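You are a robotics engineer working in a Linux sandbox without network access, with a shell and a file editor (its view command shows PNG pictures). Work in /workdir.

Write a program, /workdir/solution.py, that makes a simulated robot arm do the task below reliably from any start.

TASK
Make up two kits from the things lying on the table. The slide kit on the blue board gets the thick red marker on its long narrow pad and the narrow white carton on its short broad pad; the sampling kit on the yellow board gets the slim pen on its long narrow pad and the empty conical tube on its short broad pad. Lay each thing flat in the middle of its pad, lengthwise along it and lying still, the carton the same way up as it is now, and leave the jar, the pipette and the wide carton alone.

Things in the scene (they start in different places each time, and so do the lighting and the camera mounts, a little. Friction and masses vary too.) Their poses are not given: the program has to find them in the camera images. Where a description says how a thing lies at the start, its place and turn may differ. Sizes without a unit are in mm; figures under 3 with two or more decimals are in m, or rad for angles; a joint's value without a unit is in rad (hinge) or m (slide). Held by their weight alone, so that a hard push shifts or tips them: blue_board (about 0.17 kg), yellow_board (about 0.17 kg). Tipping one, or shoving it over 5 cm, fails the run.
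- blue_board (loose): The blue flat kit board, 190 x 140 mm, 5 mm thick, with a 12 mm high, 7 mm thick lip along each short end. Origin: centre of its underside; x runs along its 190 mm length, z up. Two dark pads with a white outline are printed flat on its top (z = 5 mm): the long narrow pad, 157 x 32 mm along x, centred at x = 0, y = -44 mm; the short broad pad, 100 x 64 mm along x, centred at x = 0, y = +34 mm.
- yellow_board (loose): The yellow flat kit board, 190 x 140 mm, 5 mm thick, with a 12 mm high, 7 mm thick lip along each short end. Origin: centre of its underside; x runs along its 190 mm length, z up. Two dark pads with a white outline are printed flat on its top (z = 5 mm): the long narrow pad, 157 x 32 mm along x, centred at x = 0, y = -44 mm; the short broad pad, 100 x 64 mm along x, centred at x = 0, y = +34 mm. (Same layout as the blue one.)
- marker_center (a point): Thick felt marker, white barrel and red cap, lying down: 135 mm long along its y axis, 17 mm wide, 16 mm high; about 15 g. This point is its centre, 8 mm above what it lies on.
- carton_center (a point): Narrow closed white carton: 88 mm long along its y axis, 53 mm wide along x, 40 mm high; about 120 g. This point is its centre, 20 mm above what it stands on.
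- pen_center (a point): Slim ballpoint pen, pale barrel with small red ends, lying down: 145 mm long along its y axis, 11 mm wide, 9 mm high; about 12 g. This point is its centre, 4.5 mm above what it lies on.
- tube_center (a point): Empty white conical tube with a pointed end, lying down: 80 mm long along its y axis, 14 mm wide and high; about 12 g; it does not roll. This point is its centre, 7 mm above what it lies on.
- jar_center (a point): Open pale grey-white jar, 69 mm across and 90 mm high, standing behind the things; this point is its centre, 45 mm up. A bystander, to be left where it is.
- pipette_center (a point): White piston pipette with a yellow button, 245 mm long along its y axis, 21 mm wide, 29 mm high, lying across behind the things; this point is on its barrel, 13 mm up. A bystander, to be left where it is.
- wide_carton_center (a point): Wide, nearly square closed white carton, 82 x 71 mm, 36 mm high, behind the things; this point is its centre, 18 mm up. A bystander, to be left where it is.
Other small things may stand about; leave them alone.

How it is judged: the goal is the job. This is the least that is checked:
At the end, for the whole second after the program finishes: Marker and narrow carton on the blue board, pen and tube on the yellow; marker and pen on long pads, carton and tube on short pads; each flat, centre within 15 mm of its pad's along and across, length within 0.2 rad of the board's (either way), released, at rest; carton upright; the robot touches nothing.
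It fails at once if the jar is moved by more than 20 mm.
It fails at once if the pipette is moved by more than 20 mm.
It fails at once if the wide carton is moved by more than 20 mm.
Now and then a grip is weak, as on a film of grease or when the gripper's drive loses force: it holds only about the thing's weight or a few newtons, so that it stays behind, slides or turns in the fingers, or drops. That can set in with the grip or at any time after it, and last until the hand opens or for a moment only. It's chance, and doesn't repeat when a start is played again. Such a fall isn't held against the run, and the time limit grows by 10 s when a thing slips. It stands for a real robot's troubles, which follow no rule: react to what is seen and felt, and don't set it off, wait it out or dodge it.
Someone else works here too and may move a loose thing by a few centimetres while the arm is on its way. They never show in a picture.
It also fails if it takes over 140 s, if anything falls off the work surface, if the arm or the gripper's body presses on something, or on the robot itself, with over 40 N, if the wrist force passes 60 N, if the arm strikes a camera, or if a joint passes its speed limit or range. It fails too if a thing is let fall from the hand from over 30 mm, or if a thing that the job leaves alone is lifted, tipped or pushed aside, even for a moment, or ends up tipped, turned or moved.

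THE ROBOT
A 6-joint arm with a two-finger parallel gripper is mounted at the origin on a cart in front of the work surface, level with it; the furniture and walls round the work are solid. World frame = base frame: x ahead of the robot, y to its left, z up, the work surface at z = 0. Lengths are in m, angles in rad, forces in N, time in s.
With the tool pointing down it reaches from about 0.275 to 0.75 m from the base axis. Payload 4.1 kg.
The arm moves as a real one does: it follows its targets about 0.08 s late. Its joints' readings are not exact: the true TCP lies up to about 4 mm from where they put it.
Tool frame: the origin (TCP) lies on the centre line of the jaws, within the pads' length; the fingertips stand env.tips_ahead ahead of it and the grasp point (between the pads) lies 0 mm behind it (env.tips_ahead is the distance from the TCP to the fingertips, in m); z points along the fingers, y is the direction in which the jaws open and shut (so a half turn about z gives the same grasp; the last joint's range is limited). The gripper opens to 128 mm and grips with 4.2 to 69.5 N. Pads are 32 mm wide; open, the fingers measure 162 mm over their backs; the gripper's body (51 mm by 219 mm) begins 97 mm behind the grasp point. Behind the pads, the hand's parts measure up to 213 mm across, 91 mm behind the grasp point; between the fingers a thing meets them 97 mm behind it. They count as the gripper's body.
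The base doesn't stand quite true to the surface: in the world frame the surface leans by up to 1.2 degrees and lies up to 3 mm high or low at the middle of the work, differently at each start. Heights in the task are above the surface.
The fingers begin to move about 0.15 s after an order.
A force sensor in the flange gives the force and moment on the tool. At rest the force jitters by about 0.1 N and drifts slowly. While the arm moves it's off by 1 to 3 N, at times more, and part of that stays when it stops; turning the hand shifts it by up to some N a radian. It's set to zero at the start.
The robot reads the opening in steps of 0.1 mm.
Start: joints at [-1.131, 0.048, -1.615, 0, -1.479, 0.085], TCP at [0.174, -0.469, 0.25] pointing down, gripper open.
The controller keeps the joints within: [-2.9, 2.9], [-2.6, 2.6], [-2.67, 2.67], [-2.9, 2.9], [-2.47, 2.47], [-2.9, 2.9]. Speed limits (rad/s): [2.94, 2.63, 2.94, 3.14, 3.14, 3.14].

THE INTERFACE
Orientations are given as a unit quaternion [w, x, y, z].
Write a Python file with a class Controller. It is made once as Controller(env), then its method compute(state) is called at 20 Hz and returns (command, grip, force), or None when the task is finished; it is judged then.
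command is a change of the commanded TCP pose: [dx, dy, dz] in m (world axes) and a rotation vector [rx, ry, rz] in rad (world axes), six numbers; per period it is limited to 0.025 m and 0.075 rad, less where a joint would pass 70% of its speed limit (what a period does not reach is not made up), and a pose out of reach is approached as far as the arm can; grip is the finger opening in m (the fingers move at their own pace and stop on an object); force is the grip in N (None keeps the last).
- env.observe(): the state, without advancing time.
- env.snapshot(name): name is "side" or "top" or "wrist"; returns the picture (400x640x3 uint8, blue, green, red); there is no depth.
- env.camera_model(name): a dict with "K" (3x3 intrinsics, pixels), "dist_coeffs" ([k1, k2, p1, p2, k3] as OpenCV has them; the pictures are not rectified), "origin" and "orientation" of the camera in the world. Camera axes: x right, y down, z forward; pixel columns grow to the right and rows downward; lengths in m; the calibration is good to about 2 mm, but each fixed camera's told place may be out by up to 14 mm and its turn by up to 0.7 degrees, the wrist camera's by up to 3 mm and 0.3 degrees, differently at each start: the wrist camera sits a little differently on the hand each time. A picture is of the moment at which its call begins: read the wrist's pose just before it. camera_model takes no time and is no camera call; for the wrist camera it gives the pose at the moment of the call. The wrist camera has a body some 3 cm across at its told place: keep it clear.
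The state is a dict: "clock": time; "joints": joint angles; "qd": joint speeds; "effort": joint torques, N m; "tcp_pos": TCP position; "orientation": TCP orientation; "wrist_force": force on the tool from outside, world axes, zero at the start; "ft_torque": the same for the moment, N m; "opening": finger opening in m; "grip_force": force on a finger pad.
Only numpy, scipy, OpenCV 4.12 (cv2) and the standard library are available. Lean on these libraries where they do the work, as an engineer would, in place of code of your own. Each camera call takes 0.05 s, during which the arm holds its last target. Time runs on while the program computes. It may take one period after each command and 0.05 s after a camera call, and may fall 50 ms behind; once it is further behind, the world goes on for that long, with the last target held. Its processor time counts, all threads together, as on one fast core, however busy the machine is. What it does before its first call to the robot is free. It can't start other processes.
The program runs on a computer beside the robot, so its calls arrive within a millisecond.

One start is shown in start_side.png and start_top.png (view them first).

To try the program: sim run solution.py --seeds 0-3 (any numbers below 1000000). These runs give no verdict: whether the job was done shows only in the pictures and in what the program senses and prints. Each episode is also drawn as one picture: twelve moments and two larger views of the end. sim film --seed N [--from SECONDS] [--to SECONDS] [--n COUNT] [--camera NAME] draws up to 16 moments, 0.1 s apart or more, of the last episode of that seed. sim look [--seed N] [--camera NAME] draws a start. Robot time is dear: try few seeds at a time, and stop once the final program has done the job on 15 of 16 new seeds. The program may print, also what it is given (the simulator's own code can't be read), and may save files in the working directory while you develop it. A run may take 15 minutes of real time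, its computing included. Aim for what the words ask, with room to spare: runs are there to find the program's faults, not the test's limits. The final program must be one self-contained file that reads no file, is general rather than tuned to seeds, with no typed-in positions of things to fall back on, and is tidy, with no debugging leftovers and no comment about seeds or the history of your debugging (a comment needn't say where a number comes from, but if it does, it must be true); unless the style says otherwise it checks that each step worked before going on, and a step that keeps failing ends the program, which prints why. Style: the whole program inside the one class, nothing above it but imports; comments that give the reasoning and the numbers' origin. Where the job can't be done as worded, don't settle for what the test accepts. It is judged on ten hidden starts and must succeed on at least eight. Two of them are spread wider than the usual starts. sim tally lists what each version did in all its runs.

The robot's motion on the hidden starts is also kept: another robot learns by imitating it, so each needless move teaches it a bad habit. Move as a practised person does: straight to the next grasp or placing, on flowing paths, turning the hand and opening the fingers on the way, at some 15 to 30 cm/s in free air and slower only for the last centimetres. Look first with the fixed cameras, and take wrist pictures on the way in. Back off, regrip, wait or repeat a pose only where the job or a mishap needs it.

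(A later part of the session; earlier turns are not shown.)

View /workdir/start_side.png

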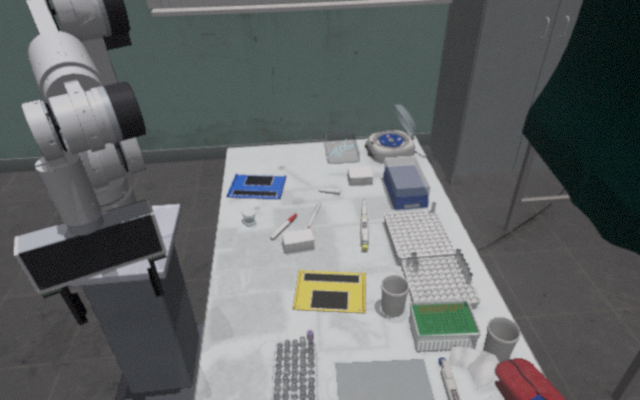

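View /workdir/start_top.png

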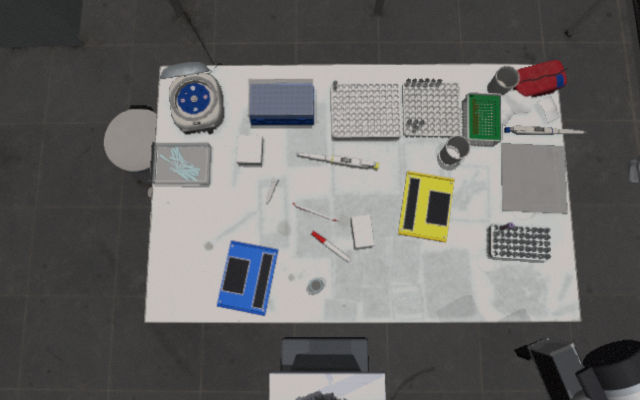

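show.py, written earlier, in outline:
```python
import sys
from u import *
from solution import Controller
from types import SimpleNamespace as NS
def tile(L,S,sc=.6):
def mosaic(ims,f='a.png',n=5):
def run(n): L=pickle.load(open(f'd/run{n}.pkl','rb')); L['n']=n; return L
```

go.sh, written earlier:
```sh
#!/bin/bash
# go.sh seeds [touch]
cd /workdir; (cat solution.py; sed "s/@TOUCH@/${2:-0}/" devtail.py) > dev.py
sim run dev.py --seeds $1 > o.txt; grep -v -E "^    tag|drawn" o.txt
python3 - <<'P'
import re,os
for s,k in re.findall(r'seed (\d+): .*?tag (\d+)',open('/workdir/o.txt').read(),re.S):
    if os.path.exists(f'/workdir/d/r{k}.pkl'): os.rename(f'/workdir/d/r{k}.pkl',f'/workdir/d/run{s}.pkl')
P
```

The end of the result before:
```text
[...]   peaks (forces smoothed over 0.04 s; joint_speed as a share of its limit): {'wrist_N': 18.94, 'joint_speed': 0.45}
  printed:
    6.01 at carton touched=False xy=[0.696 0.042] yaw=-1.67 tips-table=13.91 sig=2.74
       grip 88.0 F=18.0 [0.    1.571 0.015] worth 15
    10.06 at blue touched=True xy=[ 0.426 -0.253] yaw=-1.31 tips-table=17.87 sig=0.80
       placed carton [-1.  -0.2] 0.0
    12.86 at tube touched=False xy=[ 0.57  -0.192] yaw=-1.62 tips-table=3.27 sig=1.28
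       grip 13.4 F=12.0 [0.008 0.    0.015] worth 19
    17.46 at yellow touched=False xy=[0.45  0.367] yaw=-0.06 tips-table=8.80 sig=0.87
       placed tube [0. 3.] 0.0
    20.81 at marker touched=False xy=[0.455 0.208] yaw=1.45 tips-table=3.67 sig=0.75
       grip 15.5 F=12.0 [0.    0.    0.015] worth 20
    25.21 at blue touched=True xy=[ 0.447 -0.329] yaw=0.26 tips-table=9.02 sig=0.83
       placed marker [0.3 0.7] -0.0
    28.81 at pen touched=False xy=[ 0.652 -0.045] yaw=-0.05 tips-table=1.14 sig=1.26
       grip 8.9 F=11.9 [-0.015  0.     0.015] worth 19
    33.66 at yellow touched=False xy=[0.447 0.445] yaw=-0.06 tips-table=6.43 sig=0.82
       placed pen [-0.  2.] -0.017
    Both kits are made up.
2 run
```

```bash
cd /workdir; sim film --seed 1 --from 28.6 --to 30.8 --n 12 --camera wrist; python3 - <<'E'
from show import *
A=[];sc={}
for n in (100,101,102,103,22,1,25,32,38,26,23,20,24):
    L=run(n)
    for S in L['sights']:
        if S['kind'] in('pipette','wide carton'): A.append(tile(L,S))
        if n in (100,101,102,103,22,1): sc.setdefault(S['kind'],[]).append(round(S['score'],2))
print({k:sorted(v)[:8] for k,v in sc.items()}); mosaic(A[:25])
E
```

View /workdir/a.png

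```bash
cd /workdir; ls -t pics | head -3; cp pics/$(ls -t pics | grep part | head -1) b.png
```

View /workdir/b.png

```text
picture: /workdir/pics/part_1_1.png
{'yellow': [0.37, 0.38, 0.39, 0.4, 0.41, 0.41, 0.41, 0.41], 'carton': [1.35, 1.39, 1.43, 1.46, 1.47, 1.47, 1.48, 1.5], 'tube': [0.87, 0.88, 0.89, 0.9, 0.9, 0.91, 0.93, 0.93], 'blue': [0.23, 0.25, 0.27, 0.27, 0.28, 0.28, 0.28, 0.28], 'pen': [0.39, 0.45, 0.46, 0.51, 0.64, 0.65, 0.65, 0.65], 'marker': [0.57, 0.59, 0.71, 0.72, 0.74, 0.74, 0.75, 0.77], 'pipette': [0.44]}
```

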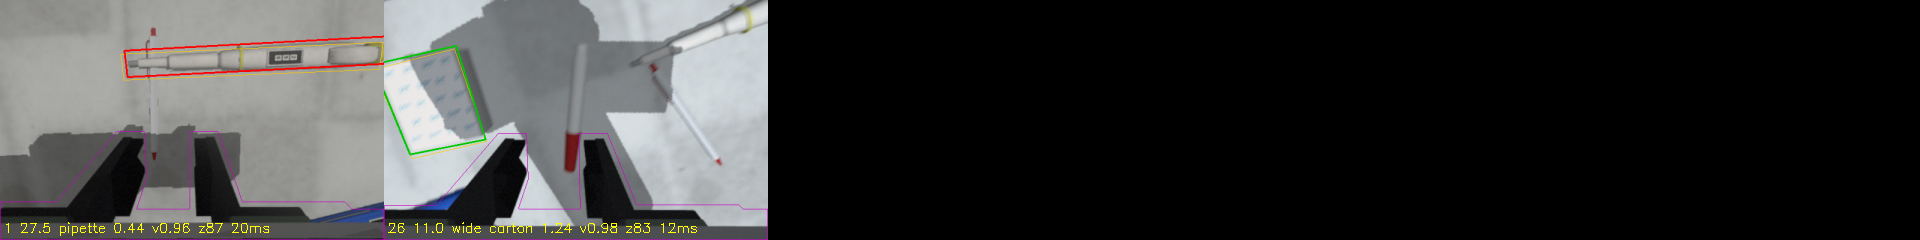

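```text
part_1_1.png
film_78_22.png
film_78_1.png
```

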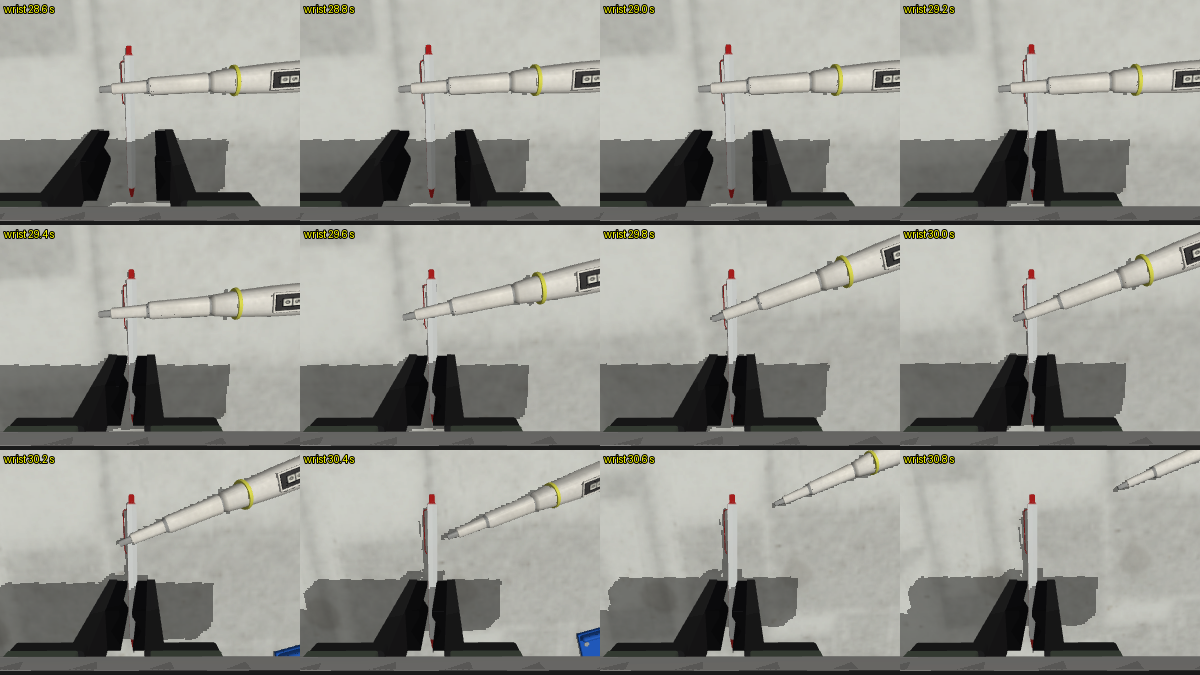

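```bash
cd /workdir && cat -n solution.py | sed -n 1,520p
```

```bash
cd /workdir && cat -n solution.py | sed -n 520,800p
```

```bash
cd /workdir && cat -n solution.py | sed -n '800,$p'; cat go.sh devtail.py
```

```text
     1	from collections import Counter, deque
     2	from functools import partial
     3	from itertools import permutations
     4	from types import SimpleNamespace
     5	
     6	import cv2
     7	import numpy as np
     8	from scipy.ndimage import map_coordinates
     9	from scipy.optimize import least_squares
    10	from scipy.spatial.transform import Rotation
    11	
    12	
    13	class Controller:
    14	    """Makes up the two kits.
    15	
    16	    The fixed cameras give a rough place for everything. Wrist pictures taken on the way in
    17	    correct it and measure the table's height. Each thing is gripped from above, watched
    18	    while it is carried, and looked at again on its pad as the hand rises."""
    19	
    20	    class Mishap(Exception):
    21	        """A step did not work; the thing is looked for and tried again."""
    22	
    23	    class Lost(Mishap):
    24	        """A thing is not where it was believed to be."""
    25	
    26	    class Failure(Exception):
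    27	        """Trying again would not help; the program ends."""
    28	
    29	    # Length, width and height from the task. A pose is [x, y, yaw of the length].
    30	    SIZE = {"marker": (.135, .017, .016), "carton": (.088, .053, .040),
    31	            "pen": (.145, .011, .009), "tube": (.080, .014, .014),
    32	            "blue": (.190, .140, .012), "yellow": (.190, .140, .012),
    33	            "jar": (.069, .069, .090), "pipette": (.245, .021, .029),
    34	            "wide carton": (.082, .071, .036)}
    35	    BOARDS = ("blue", "yellow")
    36	    BOARD_TOP = .005
    37	    LONG_PAD, SHORT_PAD = (.157, .032, -.044), (.100, .064, .034)  # length, width, y
    38	    KIT = {"marker": ("blue", LONG_PAD), "carton": ("blue", SHORT_PAD),
    39	           "pen": ("yellow", LONG_PAD), "tube": ("yellow", SHORT_PAD)}
    40	    # Fingertip height over what the thing lies on: the usual one, and the highest that
    41	    # still reaches below a round thing's widest part.
    42	    TIPS = {"marker": (.003, .0065), "carton": (.012, .025), "pen": (.0018, .0034), "tube": (.0027, .0055)}
    43	    # Ten times the weight or more, yet the thing slides in the pads long before the wrist's 60 N.
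    44	    GRIP = {"marker": 12., "carton": 18., "pen": 12., "tube": 12.}
    45	    FINGER = (.034, .017)  # footprint: the 32 mm pad and its backing, and (162 - 128) / 2
    46	    # Least template score in a wrist picture that counts as a sighting.
    47	    SIGHTED = {"marker": .35, "carton": .95, "pen": .45, "tube": .48, "blue": .12, "yellow": .12,
    48	               "pipette": .3, "wide carton": .9}
    49	    FAINTEST = .12  # the same for the fixed cameras, where a true match scores over .2
    50	    PERIOD = .05
    51	    SPEED, ACCEL = .24, .8  # a step that makes up for a picture stays within the 25 mm limit
    52	    LIFT_ACCEL = .6  # gentler, since the hand sways a few mm sideways when it is lifted hard
    53	    TOUCH_SPEED = .007  # the table is stiff: meeting it at 15 mm/s makes over 40 N
    54	    ATTEMPTS = 5
    55	    # Where the fixed cameras are searched: the table within the arm's reach and the
    56	    # row of bystanders behind it, as centre, half extents and the cell of its maps.
    57	    AREA, AREA_HALF, CELL = np.array([.56, 0.]), np.array([.30, .56]), .0025
    58	
    59	    def __init__(self, env):
    60	        cv2.setNumThreads(1)
    61	        self.env = env
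    62	        self.undistort = {}
    63	        self.mount = np.zeros(3)  # the wrist camera's true place less its told one, camera axes
    64	        self.pose = {}  # the best knowledge of where each thing is
    65	        self.rough = {}  # where the fixed cameras put it
    66	        self.errors = {}  # how far out that proved at the first wrist sighting
    67	        self.sighted = {}  # time of the last wrist sighting
    68	        self.heights = {}  # measurements of the table's height, by source
    69	        self.clutter = np.empty((0, 2))  # points on unnamed things
    70	        self.disturbed = set()  # things that were dropped or missed, and may lie askew
    71	        self.unseen = set()  # things that have not been sighted since they were gripped
    72	        self.next_best = None  # goes on to the next match in the first pictures
    73	        self.held = None  # the thing in the hand and how it is gripped
    74	        self.state = env.observe()
    75	        self.opening, self.force = self.state["opening"], 12.  # the orders to the gripper
    76	        self.next_opening = self.opening  # to be ordered once there is room for it
    77	        self.sent = self.hand()  # the sum of all commands so far
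    78	        self.trim = np.zeros(4)
    79	        self.halt(self.sent)
    80	        self.fz = deque([0.], 8)  # the latest upward forces
    81	        self.last_picture = self.last_step = self.state["clock"]
    82	        self.steps = self.job()
    83	
    84	    def compute(self, state):
    85	        self.state = state
    86	        return next(self.steps, None)
    87	
    88	    # ------------------------------------------------------------------ geometry
    89	
    90	    @staticmethod
    91	    def turn(yaw):
    92	        return np.array([[np.cos(yaw), -np.sin(yaw)], [np.sin(yaw), np.cos(yaw)]])
    93	
    94	    @staticmethod
    95	    def wrap(angle, period=np.pi):
    96	        return (angle + period / 2) % period - period / 2
    97	
    98	    def to_world(self, pose, points):
    99	        return np.asarray(points) @ self.turn(pose[2]).T + pose[:2]
   100	
   101	    def corners(self, pose, length, width):
   102	        return self.to_world(pose, np.array([[1, 1], [1, -1], [-1, -1], [-1, 1]]) * [length / 2, width / 2])
   103	
   104	    def outline(self, kind, pose, margin=0.):
   105	        return self.corners(pose, *(np.array(self.SIZE[kind][:2]) + 2 * margin))
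   106	
   107	    def gap(self, points, pose, length, width):
   108	        """Distance of points from a rectangle, negative inside it."""
   109	        d = np.abs((points - pose[:2]) @ self.turn(pose[2])) - [length / 2, width / 2]
   110	        return np.linalg.norm(d.clip(0), axis=-1) + d.max(-1).clip(None, 0)
   111	
   112	    def distance(self, points, kind):
   113	        """Distance of points from a thing where it is believed to be. The jar is round."""
   114	        if kind == "jar":
   115	            return self.gap(points, self.pose[kind], 0, 0) - self.SIZE[kind][0] / 2
   116	        return self.gap(points, self.pose[kind], *self.SIZE[kind][:2])
   117	
   118	    def spots(self, pose, length, width):
   119	        """A grid of points over a rectangle, at most 8 mm apart."""
   120	        u, v = (np.linspace(-s / 2, s / 2, int(s / .008) + 2) for s in (length, width))
   121	        return self.to_world(pose, np.stack(np.meshgrid(u, v), -1).reshape(-1, 2))
   122	
   123	    def cells(self, points):
   124	        """Column and row of world points in the maps of the work area."""
   125	        return (points - self.AREA + self.AREA_HALF) / self.CELL
   126	
   127	    def area_map(self, polygons=()):
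   128	        """A map of the work area that is 1 inside the polygons."""
   129	        grid = np.zeros((2 * self.AREA_HALF[::-1] / self.CELL).round().astype(int), np.uint8)
   130	        for polygon in polygons:
   131	            cv2.fillConvexPoly(grid, self.cells(polygon).round().astype(np.int32), 1)
   132	        return grid
   133	
   134	    # ------------------------------------------------------------------ pictures
   135	
   136	    @staticmethod
   137	    def project(view, points):
   138	        p = (points - view.origin) @ view.R @ view.K.T
   139	        return p[..., :2] / p[..., 2:]
   140	
   141	    @staticmethod
   142	    def rays(view, pixels):
   143	        return np.c_[pixels, np.ones(len(pixels))] @ np.linalg.inv(view.K).T @ view.R.T
   144	
   145	    def camera(self, name):
   146	        """A camera's geometry now, with nothing marked as hidden."""
   147	        model = self.env.camera_model(name)
   148	        R = Rotation.from_quat(model["orientation"], scalar_first=True).as_matrix()
   149	        return SimpleNamespace(name=name, wrist=name == "wrist", K=model["K"], dist=model["dist_coeffs"], R=R,
   150	                               origin=model["origin"] + (R @ self.mount if name == "wrist" else 0),
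   151	                               seen=np.ones((400, 640), np.float32))
   152	
   153	    def wrist_camera(self):
   154	        """The wrist camera, with what the hand and its load cover marked as hidden."""
   155	        view = self.camera("wrist")
   156	        state = self.env.observe()
   157	        x, y, z, yaw = self.hand(state)
   158	        tips, side = z - self.env.tips_ahead, (state["opening"] + self.FINGER[1]) / 2
   159	        view.seen[348:] = 0  # the gripper's body
   160	        for s in (1, -1):
   161	            for out, width, low in ((side, self.FINGER[1] + .005, tips), (side + .025, .06, tips + .095)):
   162	                pose = np.r_[self.to_world(np.array([x, y, yaw]), [0, s * out]), yaw]
   163	                self.hide(view, self.corners(pose, self.FINGER[0] + .006, width), low, tips + .11)
   164	        if self.held:
   165	            kind, grasp = self.held
   166	            pose = np.r_[self.to_world(np.array([x, y, yaw]), [-grasp.along, 0]), yaw - grasp.twist]
   167	            self.hide(view, self.outline(kind, pose, .004), tips - grasp.tips, tips - grasp.tips + self.SIZE[kind][2])
   168	        return view
   169	
   170	    def picture(self, name):
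   171	        view = self.wrist_camera() if name == "wrist" else self.camera(name)
   172	        self.develop(view, self.env.snapshot(name))
   173	        self.last_picture = self.state["clock"]
   174	        return view
   175	
   176	    def develop(self, view, picture):
   177	        """Undistort a picture and split it into the cues that the templates use."""
   178	        name = view.name
   179	        if name not in self.undistort:
   180	            self.undistort[name] = cv2.initUndistortRectifyMap(
   181	                view.K, view.dist, None, view.K, picture.shape[1::-1], cv2.CV_32FC1)
   182	        image = cv2.remap(picture.astype(np.float32), *self.undistort[name], cv2.INTER_CUBIC,
   183	                          borderMode=cv2.BORDER_REPLICATE)
   184	        if name == "wrist":
   185	            image = cv2.GaussianBlur(image, (3, 3), .7)
   186	        # The light is tinted: balance it on the bright grey pixels, which are the table.
   187	        some = image[::8, ::8].reshape(-1, 3)
   188	        grey = some[some.min(1) > .7 * some.max(1)]
   189	        white = np.median(grey[grey[:, 1] >= np.median(grey[:, 1])], axis=0) if len(grey) else np.ones(3)
   190	        b, g, r = (np.maximum(c, 0) * np.float32(white.mean() / w) for c, w in zip(cv2.split(image), white))
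   191	        # Ratios and logarithms, so that a cue is the same in light and in shadow.
   192	        total = b + g + r + 40
   193	        view.white = np.log(white.sum() + 40)
   194	        view.cues = {"light": np.log(total), "red": (r - g - np.maximum(g - b, 0)) / total,
   195	                     "blue": (b - r) / total, "yellow": (np.minimum(r, g) - b) / total}
   196	
   197	    def rectify(self, view, layer, frame, z):
   198	        """Resample a layer of a view onto a level plane; frame maps its pixels to x, y."""
   199	        affine, shape = frame
   200	        rays = np.vstack([affine, [0, 0, z]]) - np.outer(view.origin, [0, 0, 1])
   201	        return cv2.warpPerspective(layer, view.K @ view.R.T @ rays, shape,
   202	                                   flags=cv2.INTER_LINEAR | cv2.WARP_INVERSE_MAP,
   203	                                   borderMode=cv2.BORDER_CONSTANT if layer is view.seen else cv2.BORDER_REPLICATE)
   204	
   205	    # ------------------------------------------------------------------ templates
   206	
   207	    class Patch:
   208	        """A view rectified onto a level plane, with the thing's length u along its rows and v across.
   209	        Its lengths, and those in the templates, are in mm."""
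   210	
   211	        def __init__(self, view, rectified, step, margin):
   212	            self.view, self.rectified, self.step, self.margin = view, rectified, step, margin
   213	            self.near = view.wrist
   214	            self.blur = 1.2 if self.near else 2.5  # about how wide an edge is in this camera
   215	            self.seen = rectified(view.seen)
   216	
   217	        @staticmethod
   218	        def soft(x, half):
   219	            """Saturate, so that a faint but complete outline beats one strong edge."""
   220	            x = np.maximum(x, 0)
   221	            return x / (x + np.float32(half))
   222	
   223	        def px(self, mm):
   224	            return int(round(mm / self.step))
   225	
   226	        def size(self, along, across):
   227	            return 2 * self.px(along / 2) + 1, 2 * self.px(across / 2) + 1
   228	
   229	        def kernel(self, along, across):
   230	            return np.ones(self.size(along, across)[::-1], np.uint8)
   231	
   232	        def cue(self, name):
   233	            return self.rectified(self.view.cues[name])
   234	
   235	        def boxes(self, layer):
   236	            """mean(u0, u1, v0, v1): the layer's mean over that box round every place. Hidden parts count 0."""
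   237	            sums = cv2.integral(layer * self.seen, sdepth=cv2.CV_32F)
   238	            cols, rows = np.array(layer.shape[::-1]) - 2 * self.margin
   239	
   240	            def mean(u0, u1, v0, v1):
   241	                u0, u1 = (self.px(u) + self.margin[0] + i for i, u in enumerate(sorted((u0, u1))))
   242	                v0, v1 = (self.px(v) + self.margin[1] + i for i, v in enumerate(sorted((v0, v1))))
   243	                return (sums[v1:v1 + rows, u1:u1 + cols] - sums[v0:v0 + rows, u1:u1 + cols]
   244	                        - sums[v1:v1 + rows, u0:u0 + cols] + sums[v0:v0 + rows, u0:u0 + cols]) / ((u1 - u0) * (v1 - v0))
   245	            return mean
   246	
   247	        def slope(self, light, axis, run):
   248	            """Change of brightness over edges `run` long; axis 0 is across the thing, 1 along it."""
   249	            line = cv2.blur(light, self.size(run, 0) if axis == 0 else self.size(0, run))
   250	            d = max(self.px(self.blur), 1)
   251	            return np.roll(line, -d, axis) - np.roll(line, d, axis)
   252	
   253	        def rod(self, light, radius):
   254	            """Boxes of how much a place looks like a white rod: brighter than both of its rims."""
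   255	            line = cv2.blur(light, self.size(10, 0))
   256	            core = cv2.dilate(line, self.kernel(0, .8 * radius))
   257	            rim = cv2.erode(line, self.kernel(0, 2 * self.blur + 2))
   258	            rims = [np.roll(rim, s * self.px(radius + self.blur / 2), 0) for s in (1, -1)]
< truncated lines 259-311 >
... + cv2.filter2D(2 * gx * gy * weight, -1, ring * 2 * x * y / radius ** 2)) / ring.sum()
   312	        dark = p.soft(np.median(light) - light, .2)
   313	        return [p.boxes(radial)(0, 0, 0, 0) + .3 * p.boxes(dark)(-25, 25, -25, 25)]
   314	
   315	    def score_pipette(self, p, a, b, kind):
   316	        """A long lone rod that ends in a yellow button."""
   317	        light = p.cue("light")
   318	        rod, yellow = p.rod(light, 8), p.boxes(p.soft(p.cue("yellow") - .03, .05))
   319	        lengthwise = p.soft(np.abs(p.slope(light, 0, 30)), .1) - p.soft(np.abs(p.slope(light, 1, 8)), .1)
   320	        barrel = rod(-a, a, -2, 2) - (rod(-a, a, 16, 18) + rod(-a, a, -18, -16)) / 2
   321	        barrel += p.boxes(lengthwise)(-a, a, -10, 10)
   322	        return [(barrel + yellow(s * (a - 10), s * a, -6, 6) - yellow(s * (a - 50), s * (a - 25), -12, 12)
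   323	                 - yellow(s * (a + 8), s * (a + 14), -12, 12)) / 2 for s in (1, -1)]
   324	
   325	    def score_marker(self, p, a, b, kind):
   326	        """The red cap is the last 47 mm, then comes a white band. The barrel is white too,
   327	        unless the marker has rolled and shows its red label."""
   328	        rod, red = p.rod(p.cue("light"), b), p.boxes(np.clip(p.cue("red") / .2, 0, 1))
   329	        scores = []
   330	        for s in (1, -1):
   331	            cap = s * (a - 47), s * a
   332	            around = (red(s * (a - 55), s * (a - 50), -6, 6) + red(s * (a + 3), s * (a + 12), -8, 8)
   333	                      + red(*cap, 10, 14) + red(*cap, -14, -10))
   334	            barrel = np.maximum(rod(-s * a, s * (a - 52), -1, 1), red(-s * 50, s * 8, -5, 5))
   335	            scores.append((red(*cap, -6, 6) - around / 2) * (.6 + .4 * barrel))
   336	        return scores
   337	
   338	    def score_pen(self, p, a, b, kind):
   339	        """A thin rod with a red button 69 mm from its centre and a red cone 62 mm the other way.
   340	        The red clip beside the button's end tells the two apart."""
   341	        tint = p.cue("red").clip(-.01)  # a board's colours count as no red, not as less than none
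   342	        tint = cv2.morphologyEx(tint, cv2.MORPH_TOPHAT, p.kernel(12, 12))
   343	        red = p.boxes(p.soft(tint - .012, .05 if p.near else .015))
   344	        barrel = .35 * p.rod(p.cue("light"), 4.5)(-54, 54, -1, 1) - .5 * red(-50, 50, -2, 2)
   345	        scores = []
   346	        for s in (1, -1):
   347	            button, cone = red(s * 66, s * 72, -2, 2), red(-s * 66, -s * 58, -2, 2)
   348	            clip = np.maximum(red(s * 26, s * 54, 5, 8), red(s * 26, s * 54, -8, -5))
   349	            scores.append(barrel + .15 * (button + cone) + .35 * np.minimum(button, cone) + .4 * clip.clip(0, .25))
   350	        return scores
   351	
   352	    def score_tube(self, p, a, b, kind):
   353	        """White on white, so many weak signs are added up. Their weights were fitted to labelled pictures."""
   354	        soft, light = p.soft, p.cue("light")
   355	        rod = p.rod(light, b)
   356	        # It is white all through, unlike a strip of a board, and has no red cap like the marker's barrel.
   357	        tinted = p.boxes(((p.cue("blue") > .1) | (p.cue("yellow") > .1)).astype(np.float32))
   358	        red = p.boxes(np.clip(p.cue("red") / .1 - 1, 0, 1))
   359	        coloured = 2 * tinted(-a + 14, a - 14, -2, 2) + 3 * red(-a - 20, a + 20, -4, 4)
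   360	
   361	        if p.near:
   362	            # A smooth rod with sharp, darker rims and clear table beside it, which stops at
   363	            # both ends, one square and one a 16 mm cone.
   364	            cross = p.boxes(soft(np.abs(p.slope(light, 1, 8)) - .01, .06))
   365	            edge = p.boxes(cv2.dilate(soft(np.abs(p.slope(light, 0, 8)) - .01, .06), p.kernel(0, 1.5)))
   366	            dips = cv2.morphologyEx(cv2.blur(light, p.size(8, 0)), cv2.MORPH_BLACKHAT, p.kernel(0, 8))
   367	            dark = p.boxes(soft(dips - .01, .05))
   368	            against = (.36 * np.maximum(rod(a + 6, a + 22, -2, 2), rod(-a - 22, -a - 6, -2, 2))
   369	                       + .2 * (edge(46, 58, -9, 9) + edge(-58, -46, -9, 9))
   370	                       + .27 * (edge(-a, a, 13, 15) + edge(-a, a, -15, -13))
   371	                       + 1.23 * cross(-20, 20, -3, 3) + coloured / 2)
   372	            return [.35 * np.minimum(rod(s * a, s * 8, -1, 1), rod(s * 8, -s * 26, -1, 1))
   373	                    + .26 * rod(-s * 26, -s * 36, -1, 1) + .19 * cross(s * a, s * a, -4, 4) - against
   374	                    + sum(.2 * edge(s * 38, -s * 22, v, v) + .36 * dark(s * 38, -s * 22, v - 1, v + 1) for v in (b, -b))
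   375	                    for s in (1, -1)]
   376	
   377	        # From afar a rim is often lost in the white, but there is always a short streak of
   378	        # fine lines with the same plain table all round.
   379	        def fine_lines(run, over):
   380	            line = cv2.blur(light, p.size(*run))
   381	            return soft(np.abs(line - cv2.blur(line, p.size(*over))) - .003, .02)
   382	        along, cross = fine_lines((15, 0), (0, 10)), fine_lines((0, 15), (10, 0))
   383	        streak, busy, lines, level = map(p.boxes, (along - cross, along + cross, along, light - light.mean()))
   384	        thirds = [streak(u - 11, u + 11, -8, 8) for u in (-23, 0, 23)]
   385	        halves = rod(-34, 0, -1, 1), rod(0, 34, -1, 1)
   386	        return [.09 * sum(thirds) + .21 * np.min(thirds, 0) + .14 * sum(halves) + .18 * np.minimum(*halves)
   387	                + .4 * np.minimum(lines(-34, 34, 3, 9), lines(-34, 34, -9, -3))
   388	                - .11 * np.maximum(streak(a + 8, a + 24, -8, 8), streak(-a - 24, -a - 8, -8, 8)).clip(0)
   389	                - .07 * (busy(a + 10, a + 24, -16, 16) + busy(-a - 24, -a - 10, -16, 16))
   390	                - .17 * soft(np.abs(level(-a, a, 15, 22) - level(-a, a, -22, -15)), .15) - coloured]
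   391	
   392	    def sweep(self, kind, views, centre, half, yaws, step, table=0., allowed=None):
   393	        """The best score and pose of `kind` over the yaws and a window, all views together."""
   394	        length, width, height = self.SIZE[kind]
   395	        # The template, and the height of the plane in which what it looks for lies.
   396	        template, z = {"blue": (self.score_board, self.BOARD_TOP), "yellow": (self.score_board, self.BOARD_TOP),
   397	                       "carton": (self.score_carton, height), "wide carton": (self.score_carton, height),
   398	                       "jar": (self.score_jar, height), "pipette": (self.score_pipette, height / 2),
   399	                       "marker": (self.score_marker, height / 2), "pen": (self.score_pen, height / 2),
   400	                       "tube": (self.score_tube, height / 2)}[kind]
   401	        margin = np.ceil(np.array([length / 2 + .026, width / 2 + .018]) / step).astype(int)
   402	        best = -np.inf, None
   403	        for yaw in yaws:
   404	            axes = self.turn(yaw)
   405	            reach = np.ceil((np.abs(axes.T) @ half if np.ndim(half) else np.full(2, half)) / step).astype(int)
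   406	            affine = np.column_stack([axes * step, centre - axes @ (reach + margin) * step])
   407	            frame = affine, tuple(2 * (reach + margin) + 1)
   408	            patches = (self.Patch(view, partial(self.rectify, view, frame=frame, z=table + z), 1000 * step, margin)
   409	                       for view in views)
   410	            scores = np.array([template(patch, 500 * length, 500 * width, kind) for patch in patches])
   411	            scores = .6 * scores.mean(0) + .4 * scores.min(0)  # the cameras have to agree
   412	            corner = centre - axes @ reach * step
   413	            if allowed is not None:
   414	                scores -= 9 * (cv2.warpAffine(allowed, np.column_stack([axes * step / self.CELL, self.cells(corner)]),
   415	                                              tuple(2 * reach + 1), flags=cv2.WARP_INVERSE_MAP) == 0)
   416	            way, row, col = np.unravel_index(scores.argmax(), scores.shape)
   417	            if scores[way, row, col] > best[0]:
   418	                best = float(scores[way, row, col]), np.r_[corner + axes @ [col, row] * step, yaw + np.pi * way]
   419	        return best
   420	
   421	    def locate(self, kind, views, centre, half, yaw=0., spread=np.pi / 2, table=0., allowed=None):
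   422	        """Coarse then fine search. A coarse turn moves the thing's ends by about 6 mm."""
   423	        near = views[0].wrist
   424	        board = kind in self.BOARDS
   425	        turn = .2 if board else min(.012 / self.SIZE[kind][0], .15)
   426	        count = 0 if kind == "jar" else int(np.ceil(spread / turn))
   427	        step = .005 if board else .002 if near else .0025
   428	        _, pose = self.sweep(kind, views, centre, half, yaw + np.linspace(-spread, spread, 2 * count + 1),
   429	                             step, table, allowed)
   430	        return self.sweep(kind, views, pose[:2], .007, pose[2] + turn * np.linspace(-.6, .6, 7),
   431	                          .002 if board else .001 if near else .0015, table)
   432	
   433	    def area_layer(self, view, cue):
   434	        """A cue as a map of the work area."""
   435	        frame = np.column_stack([np.eye(2) * self.CELL, self.AREA - self.AREA_HALF]), self.area_map().shape[::-1]
   436	        return self.rectify(view, view.cues[cue], frame, 0.)
   437	
   438	    def peak(self, view, cue, size, allowed):
   439	        """Where a square of the given size holds the most of a colour."""
   440	        colour = np.clip(self.area_layer(view, cue) / .15, 0, 1) * allowed
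   441	        row, col = np.unravel_index(cv2.blur(colour, (int(size / self.CELL),) * 2).argmax(), colour.shape)
   442	        return self.AREA - self.AREA_HALF + np.array([col, row]) * self.CELL
   443	
   444	    def register(self, side, boards):
   445	        """Shift and turn the side camera so that it sees the boards where the top one does."""
   446	        points, pixels = [], []
   447	        for kind, pose in boards.items():
   448	            _, there = self.locate(kind, [side], pose[:2], .06, pose[2], .1)
   449	            there[2] = pose[2] + self.wrap(there[2] - pose[2])
   450	            points += [np.c_[self.corners(pose, .1, .1), np.full(4, self.BOARD_TOP)]]
   451	            pixels += [self.project(side, np.c_[self.corners(there, .1, .1), np.full(4, self.BOARD_TOP)])]
   452	        origin, turned = side.origin, side.R
   453	
   454	        def misfit(p):
   455	            side.origin, side.R = origin + p[:3], Rotation.from_rotvec(p[3:]).as_matrix() @ turned
   456	            return np.r_[(self.project(side, np.vstack(points)) - np.vstack(pixels)).ravel(), p / .015]
   457	        misfit(least_squares(misfit, np.zeros(6), x_scale=.01).x)
   458	
   459	    def hide(self, view, corners, low, high):
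   460	        """Leave out of a view whatever an upright prism over these corners covers."""
   461	        points = np.vstack([np.c_[corners, np.full(len(corners), z)] for z in (low, high)])
   462	        if (((points - view.origin) @ view.R)[:, 2] > .02).all():
   463	            cv2.fillConvexPoly(view.seen, cv2.convexHull(self.project(view, points).round().astype(np.int32)), 0.)
   464	
   465	    # ------------------------------------------------------------------ fixed cameras
   466	
   467	    def zone(self, x0, x1, y, taken=()):
   468	        """Centre, half extents and map of a strip of the table, less the places of some things."""
   469	        centre, half = np.array([(x0 + x1) / 2, 0]), np.array([(x1 - x0) / 2, y])
   470	        inside = self.area_map([self.corners(np.r_[centre, 0], *2 * half)])
   471	        return centre, half, inside & ~self.area_map(self.outline(k, taken[k], .006) for k in taken)
   472	
   473	    def fixed_views(self):
   474	        """Both fixed cameras' pictures, brought into agreement, and the boards in them."""
   475	        top, side = self.picture("top"), self.picture("side")
   476	        boards = {k: self.locate(k, [top], self.peak(top, k, .16, self.zone(.28, .76, .56)[2]), .03) for k in self.BOARDS}
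   477	        self.register(side, {k: pose for k, (_, pose) in boards.items()})
   478	        return top, side, boards
   479	
   480	    def survey(self):
   481	        """Find everything, the plainest first; each thing then hides its place from the rest."""
   482	        top, side, boards = self.fixed_views()
   483	        both, found = [top, side], self.rough
   484	        front, back = (.34, .78, .36), (.55, .86, .38)  # within reach, and the row behind
   485	
   486	        def take(kind, match):
   487	            if match[0] < self.FAINTEST:
   488	                raise self.Failure(f"the fixed cameras do not show the {kind}")
   489	            found[kind] = match[1]
   490	            for view in both:
   491	                self.hide(view, self.outline(kind, found[kind], .004), 0, self.SIZE[kind][2])
   492	
   493	        def search(kind, where, but=None):
   494	            centre, half, allowed = self.zone(*where, found)
   495	            if but is not None:
   496	                allowed &= ~self.area_map([self.corners(but, .12, .12)])
   497	            return self.locate(kind, [top] if kind == "jar" else both, centre, half, allowed=allowed)
   498	
   499	        for kind in self.BOARDS:
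   500	            take(kind, boards[kind])
   501	        take("marker", self.locate("marker", both, self.peak(top, "red", .02, self.zone(*front, found)[2]), .06))
   502	        take("jar", search("jar", back))
   503	        button = self.peak(top, "yellow", .012, self.zone(.55, .86, .28, found)[2])
   504	        pipette = self.locate("pipette", [top], button, .13)
   505	        take("pen", search("pen", front))  # before the pipette is hidden: it may lie under its tip
   506	        take("pipette", pipette)
   507	        narrow, wide = search("carton", front), search("wide carton", back)
   508	        if np.linalg.norm(narrow[1][:2] - wide[1][:2]) < .06:
   509	            # Both took the same box: give it to the one that leaves the better pair.
   510	            narrow, wide = max((narrow, search("wide carton", back, narrow[1])),
   511	                               (search("carton", front, wide[1]), wide), key=lambda p: p[0][0] + p[1][0])
   512	        take("carton", narrow)
   513	        take("wide carton", wide)
   514	        take("tube", search("tube", front))
   515	        self.pose = {kind: pose.copy() for kind, pose in found.items()}
   516	        self.next_best = lambda kind: take(kind, search(kind, front))
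   517	
   518	        # Any other small dark patch, clear of the known things and their shadows, may be a thing too.
   519	        light = self.area_layer(top, "light")
   520	        dark = (cv2.morphologyEx(light, cv2.MORPH_BLACKHAT, np.ones((23, 23), np.uint8)) > .2).astype(np.uint8)
```

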